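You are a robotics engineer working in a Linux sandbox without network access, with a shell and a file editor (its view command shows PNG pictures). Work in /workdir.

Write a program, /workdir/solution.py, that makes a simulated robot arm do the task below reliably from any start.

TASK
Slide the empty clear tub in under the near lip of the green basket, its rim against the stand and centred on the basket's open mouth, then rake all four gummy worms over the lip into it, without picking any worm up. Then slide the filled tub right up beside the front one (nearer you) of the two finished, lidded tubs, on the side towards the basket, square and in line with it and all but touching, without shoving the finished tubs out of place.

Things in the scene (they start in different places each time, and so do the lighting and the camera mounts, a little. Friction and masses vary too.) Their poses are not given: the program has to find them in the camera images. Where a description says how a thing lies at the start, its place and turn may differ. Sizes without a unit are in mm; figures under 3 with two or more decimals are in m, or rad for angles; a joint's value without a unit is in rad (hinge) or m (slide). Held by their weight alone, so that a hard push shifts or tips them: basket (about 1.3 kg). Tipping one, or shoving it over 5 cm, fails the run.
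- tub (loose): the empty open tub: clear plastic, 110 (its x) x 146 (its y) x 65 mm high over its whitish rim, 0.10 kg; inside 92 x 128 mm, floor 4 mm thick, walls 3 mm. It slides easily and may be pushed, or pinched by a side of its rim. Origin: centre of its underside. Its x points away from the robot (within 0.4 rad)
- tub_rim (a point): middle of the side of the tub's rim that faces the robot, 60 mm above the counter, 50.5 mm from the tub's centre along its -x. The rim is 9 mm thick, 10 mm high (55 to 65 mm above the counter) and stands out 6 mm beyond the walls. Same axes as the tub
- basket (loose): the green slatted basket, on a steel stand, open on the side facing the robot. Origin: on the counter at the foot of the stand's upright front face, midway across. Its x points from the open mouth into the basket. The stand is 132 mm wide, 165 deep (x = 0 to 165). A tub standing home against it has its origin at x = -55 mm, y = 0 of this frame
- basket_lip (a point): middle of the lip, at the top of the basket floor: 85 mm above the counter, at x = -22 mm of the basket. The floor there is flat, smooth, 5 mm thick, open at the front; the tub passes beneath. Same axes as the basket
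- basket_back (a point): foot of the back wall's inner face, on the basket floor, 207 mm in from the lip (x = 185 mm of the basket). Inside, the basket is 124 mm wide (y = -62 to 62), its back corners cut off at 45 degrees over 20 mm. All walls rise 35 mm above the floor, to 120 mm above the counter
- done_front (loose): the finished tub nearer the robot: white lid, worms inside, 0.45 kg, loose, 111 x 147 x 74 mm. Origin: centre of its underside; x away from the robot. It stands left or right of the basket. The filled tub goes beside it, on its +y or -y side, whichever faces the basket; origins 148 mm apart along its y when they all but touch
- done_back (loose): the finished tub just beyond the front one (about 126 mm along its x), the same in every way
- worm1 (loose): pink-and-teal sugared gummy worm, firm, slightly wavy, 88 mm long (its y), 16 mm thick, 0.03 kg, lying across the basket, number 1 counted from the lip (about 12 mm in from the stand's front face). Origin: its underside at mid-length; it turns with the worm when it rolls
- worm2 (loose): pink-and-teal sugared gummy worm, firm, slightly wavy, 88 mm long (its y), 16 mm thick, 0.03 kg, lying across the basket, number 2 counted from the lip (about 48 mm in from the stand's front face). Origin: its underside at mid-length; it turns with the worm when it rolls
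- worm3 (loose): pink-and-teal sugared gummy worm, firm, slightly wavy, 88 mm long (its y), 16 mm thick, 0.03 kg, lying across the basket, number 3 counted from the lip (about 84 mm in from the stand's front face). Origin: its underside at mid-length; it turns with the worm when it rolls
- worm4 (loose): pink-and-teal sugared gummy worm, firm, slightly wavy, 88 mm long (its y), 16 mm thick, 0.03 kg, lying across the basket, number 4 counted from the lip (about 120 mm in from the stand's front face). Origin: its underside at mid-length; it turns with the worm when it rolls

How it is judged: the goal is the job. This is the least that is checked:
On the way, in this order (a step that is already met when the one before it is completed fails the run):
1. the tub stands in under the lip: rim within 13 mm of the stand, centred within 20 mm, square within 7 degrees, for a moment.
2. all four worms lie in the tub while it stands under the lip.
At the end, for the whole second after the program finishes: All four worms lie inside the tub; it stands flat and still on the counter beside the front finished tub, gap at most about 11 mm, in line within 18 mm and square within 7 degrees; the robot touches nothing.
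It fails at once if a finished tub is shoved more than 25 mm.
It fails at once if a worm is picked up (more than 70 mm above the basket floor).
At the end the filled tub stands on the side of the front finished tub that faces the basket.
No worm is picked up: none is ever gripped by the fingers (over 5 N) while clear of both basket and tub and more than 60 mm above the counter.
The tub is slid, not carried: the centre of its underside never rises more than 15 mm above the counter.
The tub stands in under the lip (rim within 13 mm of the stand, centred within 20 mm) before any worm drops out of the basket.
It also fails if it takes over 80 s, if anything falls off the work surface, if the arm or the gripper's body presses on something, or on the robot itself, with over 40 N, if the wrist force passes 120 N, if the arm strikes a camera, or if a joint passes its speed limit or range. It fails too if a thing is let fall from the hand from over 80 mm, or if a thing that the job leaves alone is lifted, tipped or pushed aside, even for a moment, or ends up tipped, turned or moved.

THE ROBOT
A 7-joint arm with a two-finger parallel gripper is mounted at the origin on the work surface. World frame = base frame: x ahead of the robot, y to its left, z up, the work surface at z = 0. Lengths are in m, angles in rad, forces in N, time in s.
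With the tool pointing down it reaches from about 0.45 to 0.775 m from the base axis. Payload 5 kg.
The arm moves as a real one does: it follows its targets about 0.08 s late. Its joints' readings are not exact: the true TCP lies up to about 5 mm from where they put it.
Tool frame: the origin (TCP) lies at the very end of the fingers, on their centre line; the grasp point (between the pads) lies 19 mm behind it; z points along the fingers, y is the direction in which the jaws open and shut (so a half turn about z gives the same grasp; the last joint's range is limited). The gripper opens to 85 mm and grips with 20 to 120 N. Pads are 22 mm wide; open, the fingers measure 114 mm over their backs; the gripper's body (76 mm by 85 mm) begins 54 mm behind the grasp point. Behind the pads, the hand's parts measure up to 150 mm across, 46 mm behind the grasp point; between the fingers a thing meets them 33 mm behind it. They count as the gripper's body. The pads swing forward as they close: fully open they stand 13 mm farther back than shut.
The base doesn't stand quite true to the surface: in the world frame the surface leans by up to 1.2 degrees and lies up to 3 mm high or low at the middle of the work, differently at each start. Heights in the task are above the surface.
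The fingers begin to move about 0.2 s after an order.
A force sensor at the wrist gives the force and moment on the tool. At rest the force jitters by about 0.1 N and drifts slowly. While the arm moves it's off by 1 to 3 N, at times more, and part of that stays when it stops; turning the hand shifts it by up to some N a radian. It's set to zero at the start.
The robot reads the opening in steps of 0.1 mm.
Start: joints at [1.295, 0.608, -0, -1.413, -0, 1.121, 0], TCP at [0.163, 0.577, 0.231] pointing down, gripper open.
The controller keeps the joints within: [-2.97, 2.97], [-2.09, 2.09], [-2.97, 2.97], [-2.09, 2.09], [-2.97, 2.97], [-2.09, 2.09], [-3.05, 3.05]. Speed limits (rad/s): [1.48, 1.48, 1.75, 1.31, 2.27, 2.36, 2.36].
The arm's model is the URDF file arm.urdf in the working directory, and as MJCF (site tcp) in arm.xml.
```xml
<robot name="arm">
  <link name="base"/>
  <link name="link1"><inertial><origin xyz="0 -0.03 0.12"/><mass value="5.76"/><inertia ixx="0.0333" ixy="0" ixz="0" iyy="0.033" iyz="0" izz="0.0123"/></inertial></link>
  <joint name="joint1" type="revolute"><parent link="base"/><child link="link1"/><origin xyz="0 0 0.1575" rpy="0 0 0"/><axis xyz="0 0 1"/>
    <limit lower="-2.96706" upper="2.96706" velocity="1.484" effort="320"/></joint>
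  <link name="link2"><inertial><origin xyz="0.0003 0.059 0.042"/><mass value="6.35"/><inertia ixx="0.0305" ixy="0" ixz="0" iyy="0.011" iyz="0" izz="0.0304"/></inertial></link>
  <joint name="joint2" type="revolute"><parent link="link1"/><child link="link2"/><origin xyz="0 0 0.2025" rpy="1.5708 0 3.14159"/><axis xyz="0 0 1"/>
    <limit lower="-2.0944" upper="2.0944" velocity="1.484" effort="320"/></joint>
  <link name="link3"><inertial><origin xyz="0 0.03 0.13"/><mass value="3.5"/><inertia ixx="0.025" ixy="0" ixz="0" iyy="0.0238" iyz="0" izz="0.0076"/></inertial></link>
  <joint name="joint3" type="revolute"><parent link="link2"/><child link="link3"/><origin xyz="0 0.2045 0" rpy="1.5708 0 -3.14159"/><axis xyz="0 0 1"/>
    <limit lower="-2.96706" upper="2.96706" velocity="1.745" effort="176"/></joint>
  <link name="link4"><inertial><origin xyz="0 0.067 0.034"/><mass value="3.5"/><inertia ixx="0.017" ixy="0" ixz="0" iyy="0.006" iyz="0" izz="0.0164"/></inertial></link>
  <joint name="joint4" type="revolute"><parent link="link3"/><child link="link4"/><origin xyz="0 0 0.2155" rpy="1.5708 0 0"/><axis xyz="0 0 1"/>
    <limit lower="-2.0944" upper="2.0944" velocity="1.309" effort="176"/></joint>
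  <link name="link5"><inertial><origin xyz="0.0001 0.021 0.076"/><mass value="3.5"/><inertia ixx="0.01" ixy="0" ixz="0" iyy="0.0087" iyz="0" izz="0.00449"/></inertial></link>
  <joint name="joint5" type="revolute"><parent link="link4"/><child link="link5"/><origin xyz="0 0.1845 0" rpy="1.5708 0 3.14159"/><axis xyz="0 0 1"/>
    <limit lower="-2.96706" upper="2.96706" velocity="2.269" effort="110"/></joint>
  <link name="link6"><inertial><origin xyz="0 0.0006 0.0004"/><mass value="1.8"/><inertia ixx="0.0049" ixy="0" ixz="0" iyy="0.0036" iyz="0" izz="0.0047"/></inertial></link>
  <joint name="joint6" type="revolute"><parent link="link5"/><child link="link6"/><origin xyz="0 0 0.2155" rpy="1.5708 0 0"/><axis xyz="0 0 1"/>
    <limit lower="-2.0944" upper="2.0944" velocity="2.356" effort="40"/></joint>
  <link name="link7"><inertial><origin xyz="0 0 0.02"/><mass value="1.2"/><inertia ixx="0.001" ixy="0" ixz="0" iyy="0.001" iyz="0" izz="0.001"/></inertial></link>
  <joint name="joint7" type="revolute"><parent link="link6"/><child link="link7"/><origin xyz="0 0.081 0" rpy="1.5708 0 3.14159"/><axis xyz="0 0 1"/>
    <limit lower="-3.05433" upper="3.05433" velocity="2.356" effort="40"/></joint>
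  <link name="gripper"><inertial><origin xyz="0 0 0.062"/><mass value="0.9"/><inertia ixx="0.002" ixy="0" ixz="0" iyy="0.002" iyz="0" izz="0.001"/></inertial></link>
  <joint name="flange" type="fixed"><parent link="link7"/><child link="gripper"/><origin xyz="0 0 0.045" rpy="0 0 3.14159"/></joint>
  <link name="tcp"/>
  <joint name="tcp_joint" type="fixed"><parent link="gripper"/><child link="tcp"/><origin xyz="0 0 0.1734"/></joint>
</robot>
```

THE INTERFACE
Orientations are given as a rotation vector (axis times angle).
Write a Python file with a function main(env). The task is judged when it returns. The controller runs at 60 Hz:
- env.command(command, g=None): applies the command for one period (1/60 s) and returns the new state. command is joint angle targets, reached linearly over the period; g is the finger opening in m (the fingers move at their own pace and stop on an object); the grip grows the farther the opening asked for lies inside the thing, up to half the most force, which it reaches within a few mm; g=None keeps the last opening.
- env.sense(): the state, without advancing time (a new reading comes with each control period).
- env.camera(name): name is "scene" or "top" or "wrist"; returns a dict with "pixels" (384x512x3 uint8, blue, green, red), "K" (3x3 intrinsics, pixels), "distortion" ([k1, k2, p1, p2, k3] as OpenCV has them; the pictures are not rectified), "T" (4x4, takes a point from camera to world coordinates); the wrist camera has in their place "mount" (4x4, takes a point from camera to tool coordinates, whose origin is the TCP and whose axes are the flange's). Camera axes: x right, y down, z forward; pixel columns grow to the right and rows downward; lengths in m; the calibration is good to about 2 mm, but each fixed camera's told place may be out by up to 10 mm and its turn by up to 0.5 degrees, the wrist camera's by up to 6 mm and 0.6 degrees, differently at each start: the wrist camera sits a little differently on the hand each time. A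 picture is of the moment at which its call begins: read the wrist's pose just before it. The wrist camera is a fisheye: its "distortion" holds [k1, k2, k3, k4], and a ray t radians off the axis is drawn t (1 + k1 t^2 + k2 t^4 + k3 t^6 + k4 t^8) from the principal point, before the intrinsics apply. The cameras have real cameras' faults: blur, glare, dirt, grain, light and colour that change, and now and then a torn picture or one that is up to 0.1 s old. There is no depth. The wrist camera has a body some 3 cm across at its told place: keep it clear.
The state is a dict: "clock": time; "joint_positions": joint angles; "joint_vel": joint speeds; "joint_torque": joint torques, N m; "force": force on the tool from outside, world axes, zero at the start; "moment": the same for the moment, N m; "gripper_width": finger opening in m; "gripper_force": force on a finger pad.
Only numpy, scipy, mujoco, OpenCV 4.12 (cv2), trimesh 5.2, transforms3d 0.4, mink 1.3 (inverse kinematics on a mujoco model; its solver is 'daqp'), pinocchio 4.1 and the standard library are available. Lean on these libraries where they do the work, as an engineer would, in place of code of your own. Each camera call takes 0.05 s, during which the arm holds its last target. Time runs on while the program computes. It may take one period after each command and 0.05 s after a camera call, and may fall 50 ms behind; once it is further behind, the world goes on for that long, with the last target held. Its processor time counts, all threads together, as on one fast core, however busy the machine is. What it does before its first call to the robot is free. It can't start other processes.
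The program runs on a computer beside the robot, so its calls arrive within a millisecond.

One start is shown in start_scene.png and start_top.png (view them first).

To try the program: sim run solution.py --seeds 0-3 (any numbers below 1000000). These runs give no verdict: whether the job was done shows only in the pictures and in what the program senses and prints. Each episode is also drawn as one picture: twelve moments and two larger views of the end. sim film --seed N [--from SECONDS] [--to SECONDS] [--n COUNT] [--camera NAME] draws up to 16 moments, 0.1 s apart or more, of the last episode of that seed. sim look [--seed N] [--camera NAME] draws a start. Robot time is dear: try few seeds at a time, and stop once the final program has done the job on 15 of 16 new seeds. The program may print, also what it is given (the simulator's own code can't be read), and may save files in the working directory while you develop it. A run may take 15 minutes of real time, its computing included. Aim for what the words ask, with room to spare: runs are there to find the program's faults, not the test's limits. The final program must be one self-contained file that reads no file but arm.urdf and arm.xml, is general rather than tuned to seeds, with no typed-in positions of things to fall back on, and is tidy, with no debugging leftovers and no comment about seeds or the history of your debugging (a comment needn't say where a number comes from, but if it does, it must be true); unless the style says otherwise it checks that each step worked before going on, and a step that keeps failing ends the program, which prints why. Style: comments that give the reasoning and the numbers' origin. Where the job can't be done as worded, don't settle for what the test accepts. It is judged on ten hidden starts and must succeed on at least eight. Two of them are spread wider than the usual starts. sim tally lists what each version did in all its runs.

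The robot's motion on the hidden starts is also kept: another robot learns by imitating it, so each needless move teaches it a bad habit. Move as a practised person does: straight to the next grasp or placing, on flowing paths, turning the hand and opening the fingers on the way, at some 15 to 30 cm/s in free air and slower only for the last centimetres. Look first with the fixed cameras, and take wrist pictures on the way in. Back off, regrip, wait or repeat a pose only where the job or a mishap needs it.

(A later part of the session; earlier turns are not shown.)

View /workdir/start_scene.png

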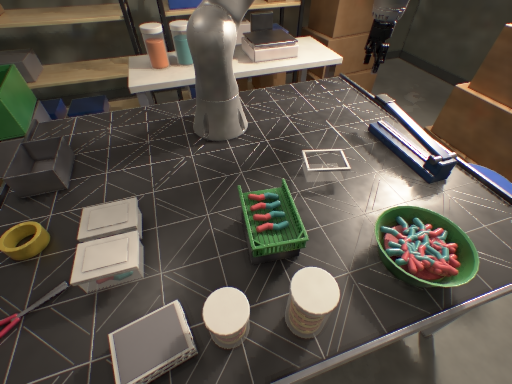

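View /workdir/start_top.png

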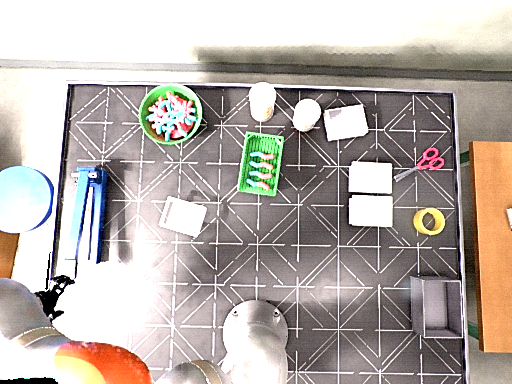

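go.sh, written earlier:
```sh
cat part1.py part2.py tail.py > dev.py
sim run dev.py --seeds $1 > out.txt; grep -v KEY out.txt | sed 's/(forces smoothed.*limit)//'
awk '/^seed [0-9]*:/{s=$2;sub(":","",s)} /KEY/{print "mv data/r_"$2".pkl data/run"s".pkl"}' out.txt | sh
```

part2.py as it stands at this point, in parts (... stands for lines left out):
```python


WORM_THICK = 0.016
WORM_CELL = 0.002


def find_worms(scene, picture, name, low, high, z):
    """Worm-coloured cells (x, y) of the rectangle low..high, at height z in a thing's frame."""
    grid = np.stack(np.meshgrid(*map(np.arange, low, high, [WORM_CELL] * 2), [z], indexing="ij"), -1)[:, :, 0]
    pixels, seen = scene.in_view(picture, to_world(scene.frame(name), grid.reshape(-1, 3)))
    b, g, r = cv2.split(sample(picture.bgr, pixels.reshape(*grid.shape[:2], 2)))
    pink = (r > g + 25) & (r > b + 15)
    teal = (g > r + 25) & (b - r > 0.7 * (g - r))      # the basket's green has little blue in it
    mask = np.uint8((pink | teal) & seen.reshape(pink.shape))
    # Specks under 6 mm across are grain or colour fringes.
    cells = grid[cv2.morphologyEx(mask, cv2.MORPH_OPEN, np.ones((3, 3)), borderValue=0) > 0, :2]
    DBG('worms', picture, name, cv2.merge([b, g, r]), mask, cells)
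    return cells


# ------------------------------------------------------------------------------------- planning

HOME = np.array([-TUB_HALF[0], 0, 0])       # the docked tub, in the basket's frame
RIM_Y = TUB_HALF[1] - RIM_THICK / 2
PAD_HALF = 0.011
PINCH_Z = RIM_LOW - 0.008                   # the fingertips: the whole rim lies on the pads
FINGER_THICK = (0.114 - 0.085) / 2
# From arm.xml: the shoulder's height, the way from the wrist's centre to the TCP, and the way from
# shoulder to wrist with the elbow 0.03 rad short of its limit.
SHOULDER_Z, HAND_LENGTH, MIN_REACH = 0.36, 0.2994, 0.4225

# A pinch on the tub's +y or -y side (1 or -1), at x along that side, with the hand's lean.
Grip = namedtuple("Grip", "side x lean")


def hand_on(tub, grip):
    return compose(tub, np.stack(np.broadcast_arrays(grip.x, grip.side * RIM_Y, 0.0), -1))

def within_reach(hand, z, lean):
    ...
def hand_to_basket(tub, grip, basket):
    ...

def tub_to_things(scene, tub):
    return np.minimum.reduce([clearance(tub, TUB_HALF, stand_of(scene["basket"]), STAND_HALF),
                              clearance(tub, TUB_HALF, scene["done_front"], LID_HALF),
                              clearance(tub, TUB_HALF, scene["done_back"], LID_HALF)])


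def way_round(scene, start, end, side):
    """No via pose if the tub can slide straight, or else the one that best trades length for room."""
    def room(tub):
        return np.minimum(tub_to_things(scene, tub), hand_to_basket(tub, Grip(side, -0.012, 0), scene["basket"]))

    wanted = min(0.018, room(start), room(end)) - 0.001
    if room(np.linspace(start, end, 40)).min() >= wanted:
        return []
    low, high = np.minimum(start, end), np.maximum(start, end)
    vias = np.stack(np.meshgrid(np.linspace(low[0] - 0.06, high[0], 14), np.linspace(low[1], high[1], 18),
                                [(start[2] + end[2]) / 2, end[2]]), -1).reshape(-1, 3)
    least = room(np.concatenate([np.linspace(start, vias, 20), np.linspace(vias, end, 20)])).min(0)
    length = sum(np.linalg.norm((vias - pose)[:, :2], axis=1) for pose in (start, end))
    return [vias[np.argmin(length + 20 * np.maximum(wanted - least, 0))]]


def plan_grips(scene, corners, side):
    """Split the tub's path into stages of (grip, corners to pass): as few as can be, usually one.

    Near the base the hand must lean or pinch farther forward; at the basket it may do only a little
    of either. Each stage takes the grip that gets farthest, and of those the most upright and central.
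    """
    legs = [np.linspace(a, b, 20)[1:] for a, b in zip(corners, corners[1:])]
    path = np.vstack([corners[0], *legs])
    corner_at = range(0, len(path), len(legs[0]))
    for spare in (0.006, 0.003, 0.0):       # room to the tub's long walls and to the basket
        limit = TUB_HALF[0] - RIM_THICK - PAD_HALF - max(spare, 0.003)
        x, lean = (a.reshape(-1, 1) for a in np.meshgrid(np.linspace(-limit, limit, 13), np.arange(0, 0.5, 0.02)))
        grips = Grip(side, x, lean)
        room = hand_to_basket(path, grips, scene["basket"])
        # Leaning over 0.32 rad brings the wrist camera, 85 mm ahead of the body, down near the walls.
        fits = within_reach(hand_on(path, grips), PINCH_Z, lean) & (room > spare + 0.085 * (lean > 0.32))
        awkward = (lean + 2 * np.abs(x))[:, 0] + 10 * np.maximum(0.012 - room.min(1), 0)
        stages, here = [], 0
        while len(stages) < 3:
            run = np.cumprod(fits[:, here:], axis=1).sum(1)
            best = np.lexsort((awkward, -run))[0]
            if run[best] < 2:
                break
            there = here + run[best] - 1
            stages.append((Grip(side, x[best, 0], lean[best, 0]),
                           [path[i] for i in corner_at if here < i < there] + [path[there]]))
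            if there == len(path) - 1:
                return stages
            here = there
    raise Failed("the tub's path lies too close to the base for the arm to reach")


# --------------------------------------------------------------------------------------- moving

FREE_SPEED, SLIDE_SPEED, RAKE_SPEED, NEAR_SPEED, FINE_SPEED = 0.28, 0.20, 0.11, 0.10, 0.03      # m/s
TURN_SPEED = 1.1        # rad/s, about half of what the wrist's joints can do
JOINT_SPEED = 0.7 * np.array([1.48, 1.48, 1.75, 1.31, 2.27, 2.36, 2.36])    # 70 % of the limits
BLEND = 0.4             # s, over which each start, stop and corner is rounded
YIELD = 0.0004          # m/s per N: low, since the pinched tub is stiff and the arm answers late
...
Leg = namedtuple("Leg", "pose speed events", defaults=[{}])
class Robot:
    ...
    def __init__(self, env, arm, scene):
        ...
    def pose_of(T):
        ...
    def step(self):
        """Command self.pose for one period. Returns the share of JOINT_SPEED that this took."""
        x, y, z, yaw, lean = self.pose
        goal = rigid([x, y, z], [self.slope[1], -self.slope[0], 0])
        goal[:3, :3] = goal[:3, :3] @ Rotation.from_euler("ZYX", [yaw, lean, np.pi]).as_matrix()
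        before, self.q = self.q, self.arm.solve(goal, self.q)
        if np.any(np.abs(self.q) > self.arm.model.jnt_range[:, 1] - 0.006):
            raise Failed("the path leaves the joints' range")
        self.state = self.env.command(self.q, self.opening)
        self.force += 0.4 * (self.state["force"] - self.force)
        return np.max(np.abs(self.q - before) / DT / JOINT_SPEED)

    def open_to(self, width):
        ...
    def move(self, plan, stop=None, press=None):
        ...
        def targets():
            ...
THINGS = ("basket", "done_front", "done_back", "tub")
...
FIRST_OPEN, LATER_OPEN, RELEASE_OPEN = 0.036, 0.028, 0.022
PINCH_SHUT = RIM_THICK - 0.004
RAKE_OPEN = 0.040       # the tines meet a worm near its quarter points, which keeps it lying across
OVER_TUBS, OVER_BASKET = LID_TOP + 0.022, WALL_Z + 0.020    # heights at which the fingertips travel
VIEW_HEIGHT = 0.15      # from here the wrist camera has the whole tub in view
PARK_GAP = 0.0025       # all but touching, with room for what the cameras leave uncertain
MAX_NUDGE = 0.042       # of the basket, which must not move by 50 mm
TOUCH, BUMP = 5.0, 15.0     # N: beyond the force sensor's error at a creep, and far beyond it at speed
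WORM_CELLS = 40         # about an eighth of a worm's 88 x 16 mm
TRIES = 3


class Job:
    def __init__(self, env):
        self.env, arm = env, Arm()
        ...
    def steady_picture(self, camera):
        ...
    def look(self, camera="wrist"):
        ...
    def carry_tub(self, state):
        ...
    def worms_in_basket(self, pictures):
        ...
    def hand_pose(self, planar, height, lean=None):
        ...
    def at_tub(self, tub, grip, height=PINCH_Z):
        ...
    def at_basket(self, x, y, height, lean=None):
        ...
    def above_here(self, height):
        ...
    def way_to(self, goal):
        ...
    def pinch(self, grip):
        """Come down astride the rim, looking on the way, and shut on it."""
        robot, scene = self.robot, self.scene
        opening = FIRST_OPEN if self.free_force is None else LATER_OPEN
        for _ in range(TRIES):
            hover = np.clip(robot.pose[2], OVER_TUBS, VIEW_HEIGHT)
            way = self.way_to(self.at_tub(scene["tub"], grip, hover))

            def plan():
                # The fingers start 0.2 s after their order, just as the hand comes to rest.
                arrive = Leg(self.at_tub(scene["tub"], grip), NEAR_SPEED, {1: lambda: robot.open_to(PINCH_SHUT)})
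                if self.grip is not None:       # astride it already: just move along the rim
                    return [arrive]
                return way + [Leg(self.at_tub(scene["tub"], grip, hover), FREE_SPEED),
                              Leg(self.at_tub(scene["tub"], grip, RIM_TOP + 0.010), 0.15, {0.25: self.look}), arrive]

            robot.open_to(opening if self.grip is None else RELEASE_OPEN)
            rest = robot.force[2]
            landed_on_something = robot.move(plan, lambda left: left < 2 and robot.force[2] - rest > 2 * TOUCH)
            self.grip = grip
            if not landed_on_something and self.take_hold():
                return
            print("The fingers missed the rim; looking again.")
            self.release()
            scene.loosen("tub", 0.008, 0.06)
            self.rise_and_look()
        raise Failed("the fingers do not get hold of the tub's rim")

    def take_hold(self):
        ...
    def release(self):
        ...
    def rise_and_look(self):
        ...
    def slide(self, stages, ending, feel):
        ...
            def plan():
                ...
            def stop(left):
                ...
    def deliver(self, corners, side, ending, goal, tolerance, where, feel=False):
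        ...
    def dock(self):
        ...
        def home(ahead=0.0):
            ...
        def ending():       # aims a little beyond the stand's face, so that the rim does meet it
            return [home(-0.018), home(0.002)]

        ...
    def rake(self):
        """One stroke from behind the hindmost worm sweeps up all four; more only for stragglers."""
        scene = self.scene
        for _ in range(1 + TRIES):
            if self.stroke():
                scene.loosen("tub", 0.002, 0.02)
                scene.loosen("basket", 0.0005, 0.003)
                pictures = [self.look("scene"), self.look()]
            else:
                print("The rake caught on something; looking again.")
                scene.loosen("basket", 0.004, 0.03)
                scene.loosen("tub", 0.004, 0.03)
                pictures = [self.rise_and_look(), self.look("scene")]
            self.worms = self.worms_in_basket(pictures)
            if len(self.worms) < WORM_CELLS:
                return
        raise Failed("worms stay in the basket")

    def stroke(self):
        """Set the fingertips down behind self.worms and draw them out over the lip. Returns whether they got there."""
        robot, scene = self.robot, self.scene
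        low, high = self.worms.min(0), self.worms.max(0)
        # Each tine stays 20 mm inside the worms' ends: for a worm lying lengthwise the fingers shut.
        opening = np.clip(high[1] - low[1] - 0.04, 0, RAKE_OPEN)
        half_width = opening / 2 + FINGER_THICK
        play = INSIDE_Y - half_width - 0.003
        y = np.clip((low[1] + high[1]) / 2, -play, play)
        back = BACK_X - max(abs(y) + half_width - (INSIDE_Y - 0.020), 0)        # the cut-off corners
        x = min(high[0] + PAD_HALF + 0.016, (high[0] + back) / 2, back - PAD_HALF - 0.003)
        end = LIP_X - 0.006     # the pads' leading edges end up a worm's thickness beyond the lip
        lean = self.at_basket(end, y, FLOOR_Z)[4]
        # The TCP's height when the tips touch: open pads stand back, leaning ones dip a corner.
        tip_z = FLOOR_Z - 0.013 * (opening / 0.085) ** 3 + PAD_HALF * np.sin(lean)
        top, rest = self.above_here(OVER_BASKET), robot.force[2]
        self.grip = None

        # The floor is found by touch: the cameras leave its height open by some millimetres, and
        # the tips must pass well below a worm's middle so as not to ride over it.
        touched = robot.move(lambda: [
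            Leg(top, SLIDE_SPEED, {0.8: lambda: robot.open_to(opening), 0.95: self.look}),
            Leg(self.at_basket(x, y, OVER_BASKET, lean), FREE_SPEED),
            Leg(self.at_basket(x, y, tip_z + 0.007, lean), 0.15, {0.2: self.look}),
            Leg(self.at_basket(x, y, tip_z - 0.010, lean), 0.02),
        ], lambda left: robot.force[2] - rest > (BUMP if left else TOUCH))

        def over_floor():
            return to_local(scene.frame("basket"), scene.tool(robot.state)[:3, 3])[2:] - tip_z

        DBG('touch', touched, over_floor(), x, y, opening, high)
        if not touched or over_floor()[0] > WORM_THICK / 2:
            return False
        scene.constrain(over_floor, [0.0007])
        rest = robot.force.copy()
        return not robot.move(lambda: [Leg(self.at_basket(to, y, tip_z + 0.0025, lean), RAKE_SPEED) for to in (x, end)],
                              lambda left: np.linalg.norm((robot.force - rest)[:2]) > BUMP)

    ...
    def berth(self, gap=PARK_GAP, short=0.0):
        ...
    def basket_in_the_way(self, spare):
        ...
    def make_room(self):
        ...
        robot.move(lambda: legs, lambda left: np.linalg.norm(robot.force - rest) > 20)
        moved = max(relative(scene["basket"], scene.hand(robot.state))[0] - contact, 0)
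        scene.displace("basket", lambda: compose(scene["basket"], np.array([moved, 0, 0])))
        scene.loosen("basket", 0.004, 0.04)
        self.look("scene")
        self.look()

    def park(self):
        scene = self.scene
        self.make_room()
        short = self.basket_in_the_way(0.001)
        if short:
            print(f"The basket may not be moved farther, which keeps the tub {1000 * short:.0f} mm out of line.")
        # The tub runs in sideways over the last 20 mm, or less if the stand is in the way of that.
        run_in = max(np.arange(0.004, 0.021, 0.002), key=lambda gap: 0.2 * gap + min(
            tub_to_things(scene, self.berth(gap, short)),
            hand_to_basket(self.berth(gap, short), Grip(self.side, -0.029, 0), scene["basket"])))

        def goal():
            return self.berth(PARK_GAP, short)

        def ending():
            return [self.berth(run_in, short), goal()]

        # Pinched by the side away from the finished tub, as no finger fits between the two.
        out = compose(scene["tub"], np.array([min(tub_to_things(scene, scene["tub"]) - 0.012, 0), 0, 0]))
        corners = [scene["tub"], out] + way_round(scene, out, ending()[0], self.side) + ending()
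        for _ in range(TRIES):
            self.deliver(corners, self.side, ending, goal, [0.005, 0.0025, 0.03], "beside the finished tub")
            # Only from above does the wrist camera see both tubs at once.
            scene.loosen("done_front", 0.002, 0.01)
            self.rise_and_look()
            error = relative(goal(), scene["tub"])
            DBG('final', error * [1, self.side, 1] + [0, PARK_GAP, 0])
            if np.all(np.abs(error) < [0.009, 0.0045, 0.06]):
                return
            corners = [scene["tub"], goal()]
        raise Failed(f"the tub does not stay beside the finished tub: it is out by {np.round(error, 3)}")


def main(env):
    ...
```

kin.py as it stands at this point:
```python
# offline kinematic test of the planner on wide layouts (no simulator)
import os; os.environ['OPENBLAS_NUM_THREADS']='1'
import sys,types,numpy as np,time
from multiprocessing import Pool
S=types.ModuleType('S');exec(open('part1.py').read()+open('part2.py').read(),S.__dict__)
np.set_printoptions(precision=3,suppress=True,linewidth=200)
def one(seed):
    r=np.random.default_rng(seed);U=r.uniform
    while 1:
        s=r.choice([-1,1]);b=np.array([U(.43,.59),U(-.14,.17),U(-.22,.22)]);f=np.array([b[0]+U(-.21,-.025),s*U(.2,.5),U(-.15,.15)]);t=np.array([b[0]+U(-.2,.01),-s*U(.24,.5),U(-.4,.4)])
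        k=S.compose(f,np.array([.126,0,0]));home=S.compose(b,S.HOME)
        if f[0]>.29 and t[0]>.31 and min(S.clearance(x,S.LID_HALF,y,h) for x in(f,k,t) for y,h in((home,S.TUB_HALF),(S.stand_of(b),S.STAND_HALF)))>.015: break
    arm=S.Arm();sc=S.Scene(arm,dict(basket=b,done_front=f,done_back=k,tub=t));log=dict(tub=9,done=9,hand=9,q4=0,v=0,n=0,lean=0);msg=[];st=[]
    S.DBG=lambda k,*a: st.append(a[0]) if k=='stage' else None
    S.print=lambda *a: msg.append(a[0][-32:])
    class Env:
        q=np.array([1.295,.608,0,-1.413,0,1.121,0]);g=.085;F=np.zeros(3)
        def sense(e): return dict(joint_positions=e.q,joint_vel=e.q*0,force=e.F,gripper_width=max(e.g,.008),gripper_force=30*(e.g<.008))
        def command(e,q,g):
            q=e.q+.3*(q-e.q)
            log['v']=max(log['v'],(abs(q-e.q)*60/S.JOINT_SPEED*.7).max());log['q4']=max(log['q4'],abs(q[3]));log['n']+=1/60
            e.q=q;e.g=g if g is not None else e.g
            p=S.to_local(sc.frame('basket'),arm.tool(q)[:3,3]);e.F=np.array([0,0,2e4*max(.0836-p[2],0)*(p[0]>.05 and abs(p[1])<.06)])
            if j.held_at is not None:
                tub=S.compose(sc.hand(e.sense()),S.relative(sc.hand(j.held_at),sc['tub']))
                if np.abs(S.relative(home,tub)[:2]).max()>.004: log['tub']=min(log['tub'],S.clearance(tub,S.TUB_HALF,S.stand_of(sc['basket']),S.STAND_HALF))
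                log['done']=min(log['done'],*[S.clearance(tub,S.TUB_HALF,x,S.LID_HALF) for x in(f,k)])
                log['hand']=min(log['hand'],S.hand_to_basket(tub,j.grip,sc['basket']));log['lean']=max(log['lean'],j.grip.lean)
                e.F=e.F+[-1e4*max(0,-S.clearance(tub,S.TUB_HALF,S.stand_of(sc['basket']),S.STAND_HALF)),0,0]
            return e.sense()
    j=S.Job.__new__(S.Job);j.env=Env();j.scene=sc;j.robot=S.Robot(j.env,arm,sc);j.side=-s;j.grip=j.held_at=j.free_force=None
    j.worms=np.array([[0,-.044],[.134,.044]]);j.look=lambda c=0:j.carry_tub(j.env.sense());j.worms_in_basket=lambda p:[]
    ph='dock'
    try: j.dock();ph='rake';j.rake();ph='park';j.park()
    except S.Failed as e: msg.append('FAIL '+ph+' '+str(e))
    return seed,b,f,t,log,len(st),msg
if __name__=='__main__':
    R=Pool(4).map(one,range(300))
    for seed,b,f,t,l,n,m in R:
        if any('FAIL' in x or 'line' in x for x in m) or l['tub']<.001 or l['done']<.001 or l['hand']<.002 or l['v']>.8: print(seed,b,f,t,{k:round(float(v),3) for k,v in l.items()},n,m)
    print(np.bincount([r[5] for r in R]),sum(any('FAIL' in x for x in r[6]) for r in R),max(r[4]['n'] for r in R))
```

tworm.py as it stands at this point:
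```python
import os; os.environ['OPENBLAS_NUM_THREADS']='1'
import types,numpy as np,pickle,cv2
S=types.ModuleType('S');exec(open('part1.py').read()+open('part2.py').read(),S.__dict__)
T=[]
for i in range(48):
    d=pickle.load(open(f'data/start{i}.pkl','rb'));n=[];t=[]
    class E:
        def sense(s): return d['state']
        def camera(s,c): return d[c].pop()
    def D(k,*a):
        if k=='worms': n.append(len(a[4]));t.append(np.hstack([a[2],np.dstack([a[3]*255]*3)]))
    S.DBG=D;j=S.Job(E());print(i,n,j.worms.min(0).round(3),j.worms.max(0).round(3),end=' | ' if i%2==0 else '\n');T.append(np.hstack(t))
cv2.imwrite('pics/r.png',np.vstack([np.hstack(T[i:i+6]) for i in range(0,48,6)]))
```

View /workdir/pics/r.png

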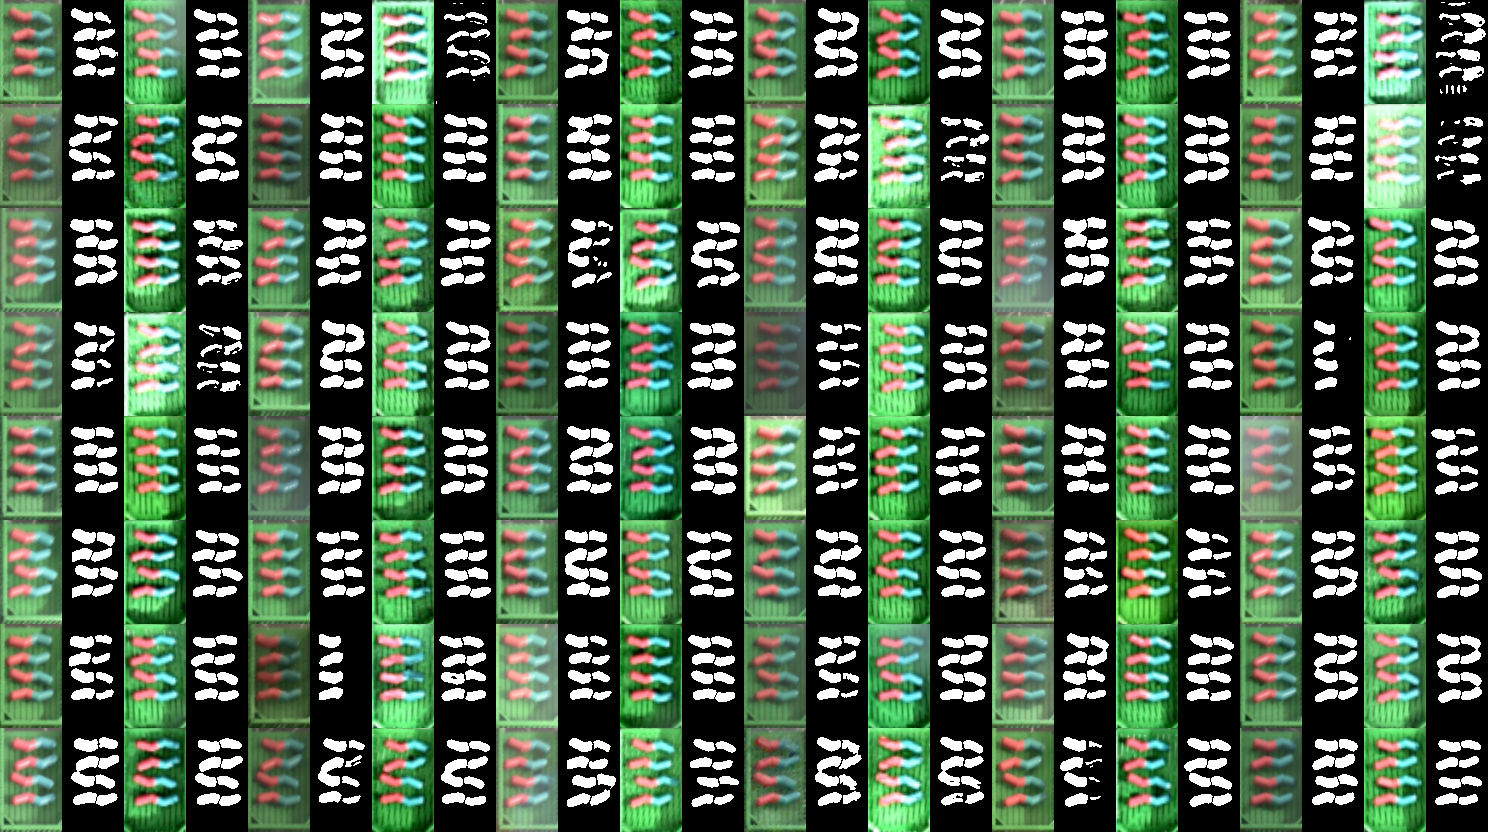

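```bash
cd /workdir; python - <<'E'
s=open('part2.py').read()
def between(a,b,new):
    global s
    i=s.index(a);j=s.index(b,i);s=s[:i]+new+s[j:]
def rep(a,b):
    global s
    assert s.count(a)==1,a
    s=s.replace(a,b)
between("WORM_THICK = 0.016","# ------------------------------------------------------------------------------------- planning",'''WORM_THICK = 0.016
WORM_CELL = 0.002


def find_worms(scene, picture, name, low, high, z):
    """The pink cells (x, y) of the rectangle low..high at height z in a thing's frame. Only the
    worms' pink halves count: under a colour cast their teal halves pass for the basket's green."""
    grid = np.stack(np.meshgrid(*map(np.arange, low, high, [WORM_CELL] * 2), [z], indexing="ij"), -1)[:, :, 0]
    pixels, seen = scene.in_view(picture, to_world(scene.frame(name), grid.reshape(-1, 3)))
    b, g, r = cv2.split(sample(picture.bgr, pixels.reshape(*grid.shape[:2], 2)))
    pink = np.uint8((r > 1.1 * g + 12) & (r > b + 12) & seen.reshape(r.shape))
    # Specks under 6 mm across are grain or colour fringes.
    cells = grid[cv2.morphologyEx(pink, cv2.MORPH_OPEN, np.ones((3, 3)), borderValue=0) > 0, :2]
    DBG('worms', picture, name, cv2.merge([b, g, r]), pink, cells)
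    return cells


''')
between("def way_round","def plan_grips",'''def way_round(scene, start, end, side):
    """No via pose if the tub can slide straight, or else the one that best trades length for room.
    The hand should also come no nearer the base than it does at the ends, to spare a change of grip."""
    grip = Grip(side, -0.02, 0)

    def room_and_radius(tub):
        return np.stack([np.minimum(tub_to_things(scene, tub), hand_to_basket(tub, grip, scene["basket"])),
                         np.linalg.norm(hand_on(tub, grip)[..., :2], axis=-1)], -1)

    def shortfall(path):
        return np.maximum(wanted - room_and_radius(path).min(0), 0) @ [1, 0.2]

    # 18 mm of room, as rounding a corner at sliding speed cuts it by up to 8 mm.
    wanted = np.minimum.reduce([room_and_radius(start), room_and_radius(end), [0.018, 0.40]]) - [0.001, 0.005]
    if shortfall(np.linspace(start, end, 40)) == 0:
        return []
    low, high = np.minimum(start, end), np.maximum(start, end)
    vias = np.stack(np.meshgrid(np.linspace(low[0] - 0.05, high[0], 14), np.linspace(low[1], high[1], 18),
                                [(start[2] + end[2]) / 2, end[2]]), -1).reshape(-1, 3)
    length = sum(np.linalg.norm((vias - pose)[:, :2], axis=1) for pose in (start, end))
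    paths = np.concatenate([np.linspace(start, vias, 20), np.linspace(vias, end, 20)])
    return [vias[np.argmin(length + 20 * shortfall(paths))]]


''')
rep("while len(stages) < 3","while len(stages) < 4")
between("        # Each tine stays","        end = LIP_X",'''        # Worms lying across always span the basket's middle. One lying lengthwise, whose pink half is
        # narrow, would slip between the tines: it is pushed from behind with the fingers shut.
        play = INSIDE_Y - FINGER_THICK - 0.003
        across = high[1] - low[1] > 2 * WORM_THICK
        opening, y = (RAKE_OPEN, 0.0) if across else (0.0, np.clip((low[1] + high[1]) / 2, -play, play))
        back = BACK_X - max(abs(y) + FINGER_THICK - (INSIDE_Y - 0.020), 0)      # the cut-off corners
        x = np.clip((high[0] + back) / 2, back - PAD_HALF - 0.016, back - PAD_HALF - 0.003)
''')
rep("WORM_CELLS = 40         # about an eighth of a worm's 88 x 16 mm","WORM_CELLS = 40         # about a quarter of a worm's pink half")
between("        # The tub runs in sideways","        # Pinched by the side away",'''        gap, behind = self.run_in(short)

        def goal():
            return self.berth(PARK_GAP, short)

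        def ending():
            return [self.berth(gap, behind), goal()]

''')
rep("    def park(self):",'''    def run_in(self, short):
        """Where the slow last piece begins, as berth()'s arguments: 20 mm to the side if there is room,
        or else far enough in front to have passed the stand's corner."""
        basket = self.scene["basket"]

        def cost(option):
            path = np.linspace(self.berth(*option), self.berth(PARK_GAP, short), 12)
            room = np.minimum(clearance(path, TUB_HALF, stand_of(basket), STAND_HALF),
                              hand_to_basket(path, Grip(self.side, -0.029, 0), basket)).clip(max=0.012)
            return option[1] - option[0] - 8 * room[0] - 20 * room.min()

        return min(((gap, short + more) for gap in (0.008, 0.014, 0.020) for more in np.arange(0, 0.08, 0.005)), key=cost)

    def park(self):''')
open('part2.py','w').write(s)
k=open('kin.py').read()
k=k.replace("    arm=S.Arm();sc=","    if seed>=1000: b,f,k,t=np.load('data/layouts.npy')[seed-1000];home=S.compose(b,S.HOME);s=np.sign(f[1])\n    arm=S.Arm();sc=")
k+='''    R=Pool(4).map(one,range(1000,1048))
    for seed,b,f,t,l,n,m in R:
        if m or n>2 or l['tub']<.002: print(seed-1000,{k:round(float(v),3) for k,v in l.items()},n,m)
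'''
open('kin.py','w').write(k)
k=open('tworm.py').read()
k=k.replace("T=[]","T=[];LL=[]").replace("print(i,n,j.worms.min(0).round(3),j.worms.max(0).round(3),end=' | ' if i%2==0 else '\\n')","print(i,n,j.worms.max(0)[0].round(3),np.ptp(j.worms[:,1]).round(3),end=' | ' if i%4<3 else '\\n');LL.append([j.scene[x] for x in S.THINGS])")+"np.save('data/layouts.npy',LL)\n"
open('tworm.py','w').write(k)
E
python tworm.py 2>/dev/null; python kin.py
```

```text
0 [903, 805] 0.128 0.058 | 1 [919, 411] 0.134 0.048 | 2 [935, 850] 0.132 0.058 | 3 [919, 863] 0.134 0.052
4 [919, 841] 0.136 0.052 | 5 [926, 368] 0.132 0.054 | 6 [936, 934] 0.13 0.058 | 7 [958, 836] 0.128 0.05
8 [933, 796] 0.128 0.054 | 9 [973, 367] 0.132 0.058 | 10 [876, 822] 0.134 0.048 | 11 [940, 99] 0.128 0.056
12 [955, 744] 0.132 0.056 | 13 [897, 854] 0.132 0.062 | 14 [892, 779] 0.136 0.056 | 15 [920, 835] 0.128 0.05
16 [962, 796] 0.132 0.056 | 17 [936, 804] 0.132 0.056 | 18 [895, 307] 0.132 0.052 | 19 [994, 802] 0.128 0.048
20 [899, 777] 0.128 0.054 | 21 [762, 768] 0.136 0.052 | 22 [1002, 838] 0.128 0.06 | 23 [851, 851] 0.134 0.052
24 [931, 825] 0.13 0.056 | 25 [930, 852] 0.132 0.052 | 26 [872, 784] 0.128 0.05 | 27 [839, 838] 0.134 0.06
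28 [909, 867] 0.13 0.054 | 29 [765, 856] 0.132 0.054 | 30 [889, 810] 0.13 0.06 | 31 [863, 820] 0.13 0.058
32 [971, 861] 0.126 0.052 | 33 [840, 836] 0.13 0.056 | 34 [927, 924] 0.132 0.06 | 35 [887, 852] 0.132 0.054
36 [940, 823] 0.128 0.054 | 37 [982, 838] 0.13 0.052 | 38 [854, 854] 0.128 0.056 | 39 [836, 766] 0.128 0.054
40 [914, 830] 0.13 0.052 | 41 [867, 836] 0.134 0.048 | 42 [958, 860] 0.13 0.054 | 43 [911, 823] 0.128 0.058
44 [886, 707] 0.134 0.058 | 45 [955, 753] 0.132 0.054 | 46 [918, 831] 0.134 0.054 | 47 [906, 786] 0.13 0.054
60 [ 0.434 -0.123  0.216] [ 0.384 -0.365  0.14 ] [ 0.443  0.342 -0.144] {'tub': 0.004, 'done': 0.003, 'hand': -0.0, 'q4': 2.059, 'v': 0.508, 'n': 17.633, 'lean': 0.32} 5 []
83 [ 0.437  0.055 -0.085] [0.291 0.274 0.116] [ 0.323 -0.337  0.077] {'tub': 0.004, 'done': 0.066, 'hand': 0.006, 'q4': 2.058, 'v': 0.519, 'n': 12.983, 'lean': 0.32} 2 ["FAIL park the tub's path lies too close to the base for the arm to reach"]
129 [0.467 0.138 0.173] [0.401 0.438 0.123] [ 0.342 -0.479 -0.171] {'tub': -0.0, 'done': 0.003, 'hand': 0.007, 'q4': 2.053, 'v': 0.537, 'n': 19.583, 'lean': 0.2} 3 [' place; easing it back by 12 mm.']
212 [0.477 0.01  0.126] [ 0.299 -0.242  0.148] [0.41  0.302 0.198] {'tub': 0.004, 'done': 0.077, 'hand': 0.009, 'q4': 2.047, 'v': 0.544, 'n': 9.7, 'lean': 0.18} 1 ["FAIL park the tub's path lies too close to the base for the arm to reach"]
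240 [ 0.432 -0.066 -0.036] [ 0.319  0.22  -0.078] [ 0.383 -0.462 -0.103] {'tub': 0.004, 'done': 0.129, 'hand': 0.004, 'q4': 2.058, 'v': 0.533, 'n': 13.7, 'lean': 0.32} 3 ["FAIL park the tub's path lies too close to the base for the arm to reach"]
257 [0.565 0.031 0.193] [0.531 0.303 0.148] [ 0.5   -0.489 -0.363] {'tub': 0.002, 'done': 0.003, 'hand': 0.011, 'q4': 1.962, 'v': 0.708, 'n': 18.9, 'lean': 0.0} 2 [' place; easing it back by 42 mm.', 'keeps the tub 24 mm out of line.']
263 [ 0.449 -0.116  0.04 ] [ 0.299  0.247 -0.029] [ 0.336 -0.476 -0.112] {'tub': 0.004, 'done': 0.213, 'hand': 0.007, 'q4': 2.053, 'v': 0.561, 'n': 13.683, 'lean': 0.26} 3 ["FAIL park the tub's path lies too close to the base for the arm to reach"]
275 [ 0.558 -0.13  -0.202] [ 0.512 -0.439 -0.016] [ 0.414  0.278 -0.142] {'tub': -0.001, 'done': 0.003, 'hand': 0.006, 'q4': 2.058, 'v': 0.709, 'n': 15.217, 'lean': 0.04} 2 ['s place; easing it back by 9 mm.']
289 [ 0.443  0.069 -0.185] [0.415 0.482 0.075] [ 0.411 -0.478 -0.108] {'tub': 0.004, 'done': 0.003, 'hand': 0.001, 'q4': 2.058, 'v': 0.609, 'n': 21.25, 'lean': 0.32} 5 []
[  0   1 214  51  20   9   4   1] 4 21.250000000000075
2 {'tub': 0.004, 'done': 0.003, 'hand': 0.012, 'q4': 2.05, 'v': 0.706, 'n': 15.817, 'lean': 0.02} 2 [' place; easing it back by 42 mm.']
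6 {'tub': 0.004, 'done': 0.003, 'hand': 0.008, 'q4': 2.057, 'v': 0.707, 'n': 16.8, 'lean': 0.22} 3 []
22 {'tub': 0.004, 'done': 0.003, 'hand': 0.006, 'q4': 2.056, 'v': 0.534, 'n': 19.117, 'lean': 0.32} 5 []
23 {'tub': 0.004, 'done': 0.003, 'hand': 0.008, 'q4': 2.054, 'v': 0.707, 'n': 15.467, 'lean': 0.22} 3 []
25 {'tub': 0.004, 'done': 0.003, 'hand': 0.006, 'q4': 2.052, 'v': 0.545, 'n': 15.617, 'lean': 0.32} 3 []
30 {'tub': 0.004, 'done': 0.003, 'hand': 0.013, 'q4': 2.057, 'v': 0.58, 'n': 17.733, 'lean': 0.14} 2 [' place; easing it back by 20 mm.']
32 {'tub': 0.004, 'done': 0.003, 'hand': 0.006, 'q4': 2.047, 'v': 0.649, 'n': 17.35, 'lean': 0.22} 3 []
37 {'tub': 0.004, 'done': 0.003, 'hand': 0.006, 'q4': 2.059, 'v': 0.635, 'n': 16.133, 'lean': 0.32} 4 []
41 {'tub': 0.004, 'done': 0.003, 'hand': 0.006, 'q4': 2.058, 'v': 0.7, 'n': 17.017, 'lean': 0.32} 3 []
42 {'tub': 0.004, 'done': 0.003, 'hand': 0.006, 'q4': 2.054, 'v': 0.706, 'n': 15.85, 'lean': 0.3} 3 []
```

```bash
cd /workdir; cat > ed.py <<'E'
class Ed:
    def __init__(s,f): s.f=f;s.s=open(f).read()
    def between(s,a,b,new):
        i=s.s.index(a);j=s.s.index(b,i);s.s=s.s[:i]+new+s.s[j:]
    def rep(s,a,b):
        assert s.s.count(a)==1,(s.s.count(a),a)
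        s.s=s.s.replace(a,b)
    def save(s): open(s.f,'w').write(s.s)
E
python - <<'E'
from ed import Ed
e=Ed('part2.py')
e.between("    for spare in (0.006","# --------------------------------------------------------------------------------------- moving",'''    x, lean = (a.reshape(-1, 1) for a in np.meshgrid(np.linspace(-GRIP_PLAY, GRIP_PLAY, 13), np.arange(0, 0.5, 0.01)))
    grips = Grip(side, x, lean)
    # Leaning over 0.32 rad brings the wrist camera, some 80 mm ahead of the body, down near the walls.
    room = hand_to_basket(path, grips, scene["basket"]) - 0.08 * (lean > 0.32)
    reached = within_reach(hand_on(path, grips), PINCH_Z, lean)

    def split(spare):
        stages, here = [], 0
        while here < len(path) - 1:
            run = np.cumprod((reached & (room > spare))[:, here:], axis=1).sum(1)
            awkward = (lean + 2 * np.abs(x))[:, 0] + 10 * np.maximum(0.012 - room[:, here:].min(1), 0)
            best = np.lexsort((awkward, -run))[0]
            if run[best] < 2:
                return None
            there = here + run[best] - 1
            stages.append((Grip(side, x[best, 0], lean[best, 0]),
                           [path[i] for i in corner_at if here < i < there] + [path[there]]))
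            here = there
        return stages

    stages = split(0.003) or split(0.0)
    if not stages:
        raise Failed("the tub's path lies too close to the base for the arm to reach")
    return stages


''')
e.rep("PAD_HALF = 0.011\n","PAD_HALF = 0.011\nGRIP_PLAY = TUB_HALF[0] - RIM_THICK - PAD_HALF - 0.005      # keeps the pads 5 mm from the long walls\n")
e.s=e.s.replace("Grip(self.side, -0.029, 0)","Grip(self.side, -GRIP_PLAY, 0)")
e.between("# From arm.xml: the shoulder","# A pinch on",'''# From arm.xml: the shoulder's height, the way from the wrist's centre to the TCP, and the way from
# shoulder to wrist with the elbow bent to 2.06 rad (for planning) and to 2.08 rad (never passed).
SHOULDER_Z, HAND_LENGTH, MIN_REACH, HARD_REACH = 0.36, 0.2994, 0.4225, 0.4153

''')
e.rep('''        before, self.q = self.q''','''        # Late corrections may bring the wrist nearer than planned; a trace more lean makes up for it.
        wrist = goal[:3, 3] - HAND_LENGTH * goal[:3, 2] - SHOULDER_Z * UP
        lack = max(HARD_REACH - np.linalg.norm(wrist), 0)
        goal = goal @ rigid([0, 0, 0], [0, -1.2 * lack / HAND_LENGTH, 0])
        before, self.q = self.q''')
e.rep('''            self.rise_and_look()
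        raise Failed("the fingers do not get''','''            self.rise_and_look()
            grip = grip._replace(x=grip.x - 0.004 * np.sign(grip.x))        # farther from the long wall
        raise Failed("the fingers do not get''')
e.rep("home(-0.018)","home(-0.015)")
e.save()
E
python kin.py | tail -12; sh go.sh 2; sh go.sh 22; sh go.sh 5; python an.py 22 2 5
```

```text
263 [ 0.449 -0.116  0.04 ] [ 0.299  0.247 -0.029] [ 0.336 -0.476 -0.112] {'tub': 0.004, 'done': 0.213, 'hand': 0.005, 'q4': 2.053, 'v': 0.523, 'n': 12.25, 'lean': 0.25} 1 ["FAIL park the tub's path lies too close to the base for the arm to reach"]
275 [ 0.558 -0.13  -0.202] [ 0.512 -0.439 -0.016] [ 0.414  0.278 -0.142] {'tub': -0.001, 'done': 0.003, 'hand': 0.007, 'q4': 2.06, 'v': 0.708, 'n': 15.133, 'lean': 0.02} 2 ['s place; easing it back by 8 mm.']
289 [ 0.443  0.069 -0.185] [0.415 0.482 0.075] [ 0.411 -0.478 -0.108] {'tub': 0.004, 'done': 0.003, 'hand': 0.001, 'q4': 2.06, 'v': 0.605, 'n': 23.05, 'lean': 0.31} 7 []
[  0   1 227  53   7   5   2   2   1   2] 1 23.049999999999972
2 {'tub': 0.004, 'done': 0.003, 'hand': 0.014, 'q4': 2.052, 'v': 0.706, 'n': 15.717, 'lean': 0.01} 2 [' place; easing it back by 42 mm.']
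22 {'tub': 0.004, 'done': 0.003, 'hand': 0.004, 'q4': 2.056, 'v': 0.503, 'n': 18.7, 'lean': 0.32} 4 []
25 {'tub': 0.004, 'done': 0.003, 'hand': 0.004, 'q4': 2.056, 'v': 0.554, 'n': 15.667, 'lean': 0.27} 3 []
30 {'tub': 0.004, 'done': 0.003, 'hand': 0.01, 'q4': 2.058, 'v': 0.602, 'n': 17.633, 'lean': 0.11} 2 [' place; easing it back by 20 mm.']
34 {'tub': -0.0, 'done': 0.003, 'hand': 0.011, 'q4': 2.04, 'v': 0.707, 'n': 16.833, 'lean': 0.0} 2 []
37 {'tub': 0.004, 'done': 0.003, 'hand': 0.004, 'q4': 2.061, 'v': 0.524, 'n': 15.75, 'lean': 0.26} 3 []
41 {'tub': 0.004, 'done': 0.003, 'hand': 0.004, 'q4': 2.056, 'v': 0.7, 'n': 17.4, 'lean': 0.26} 3 []
42 {'tub': 0.004, 'done': 0.003, 'hand': 0.004, 'q4': 2.056, 'v': 0.706, 'n': 16.233, 'lean': 0.26} 3 []
seed 2: ran (19.16 s, 0.26 s of it while the program computed)
  peaks : {'wrist_N': 18.15, 'joint_speed': 0.71}
  printed:
    0.00 worms scene basket 934
    0.00 worms top basket 857
    0.00 stage [-1.   -0.02  0.01] 2
    3.49 shut 11.0 0.0075 59.6993 [-0.0007  0.0002  0.0021]
    6.53 stopped 1.0
    6.53 settle [0.0011 0.0004 0.006 ]
    9.21 touch 1.0 [0.0002] 0.1585 0.0 0.04 [0.132 0.008]
    11.34 worms scene basket 0
    11.34 worms wrist basket 0
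    The basket's stand covers the tub's place; easing it back by 42 mm.
    The basket may not be moved farther, which keeps the tub 3 mm out of line.
    13.29 stage [ 1.    -0.015  0.   ] 3
    14.89 shut 7.0 0.0075 58.584 [ 0.      0.0005 -0.0021]
    16.61 stopped 0.0
    16.61 settle [0.0002 0.0002 0.0015]
    17.81 final [-0.0001  0.0028  0.001 ]
seed 2 drawn, picture: /workdir/pics/film_51_2.png
1 run
seed 22: ran (21.31 s, 0.23 s of it while the program computed)
  peaks : {'wrist_N': 21.73, 'joint_speed': 0.51}
  printed:
    0.00 worms scene basket 1003
    0.00 worms top basket 822
    0.00 stage [ 1.   -0.03  0.24] 3
    5.76 shut 11.0 0.0076 59.8366 [0.0002 0.0002 0.0014]
    9.01 stopped 0.0
    9.01 settle [ 0.0007 -0.0007  0.0016]
    11.76 touch 1.0 [-0.0007] 0.158 0.0 0.04 [0.128 0.01 ]
    13.88 worms scene basket 24
    13.88 worms wrist basket 0
    13.88 stage [-1.   -0.03  0.27] 2
    15.53 shut 7.0 0.0076 58.5388 [-0.0009 -0.0006 -0.0007]
    16.29 stopped 0.0
    16.52 stage [-1.   -0.01  0.31] 2
    17.26 shut 5.0 0.0076 58.5564 [-0.0017  0.0004 -0.0102]
    18.76 stopped 0.0
    18.76 settle [-0.0001 -0.0001  0.0033]
    19.96 final [-0.0003  0.0036  0.0041]
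seed 22 drawn, picture: /workdir/pics/film_52_22.png
1 run
seed 5: ran (18.6 s, 0.25 s of it while the program computed)
  peaks : {'wrist_N': 20.14, 'joint_speed': 0.69}
  printed:
    0.00 worms scene basket 927
    0.00 worms top basket 360
    0.00 stage [ 1.   -0.02  0.03] 2
    5.20 shut 11.0 0.0075 59.312 [0.0001 0.0003 0.001 ]
    8.50 stopped 0.0
    8.50 settle [ 0.0013 -0.0004  0.0025]
    11.05 touch 1.0 [0.0023] 0.1585 0.0 0.04 [0.132 0.01 ]
    13.17 worms scene basket 0
    13.17 worms wrist basket 0
    13.17 stage [-1.   -0.02  0.04] 3
    14.67 shut 7.0 0.0075 58.5638 [ 0.0004 -0.0001  0.0033]
    16.05 stopped 0.0
    16.05 settle [ 0.0006 -0.0004 -0.002 ]
    17.25 final [ 0.0007  0.0037 -0.0004]
seed 5 drawn, picture: /workdir/pics/film_53_5.png
1 run
```

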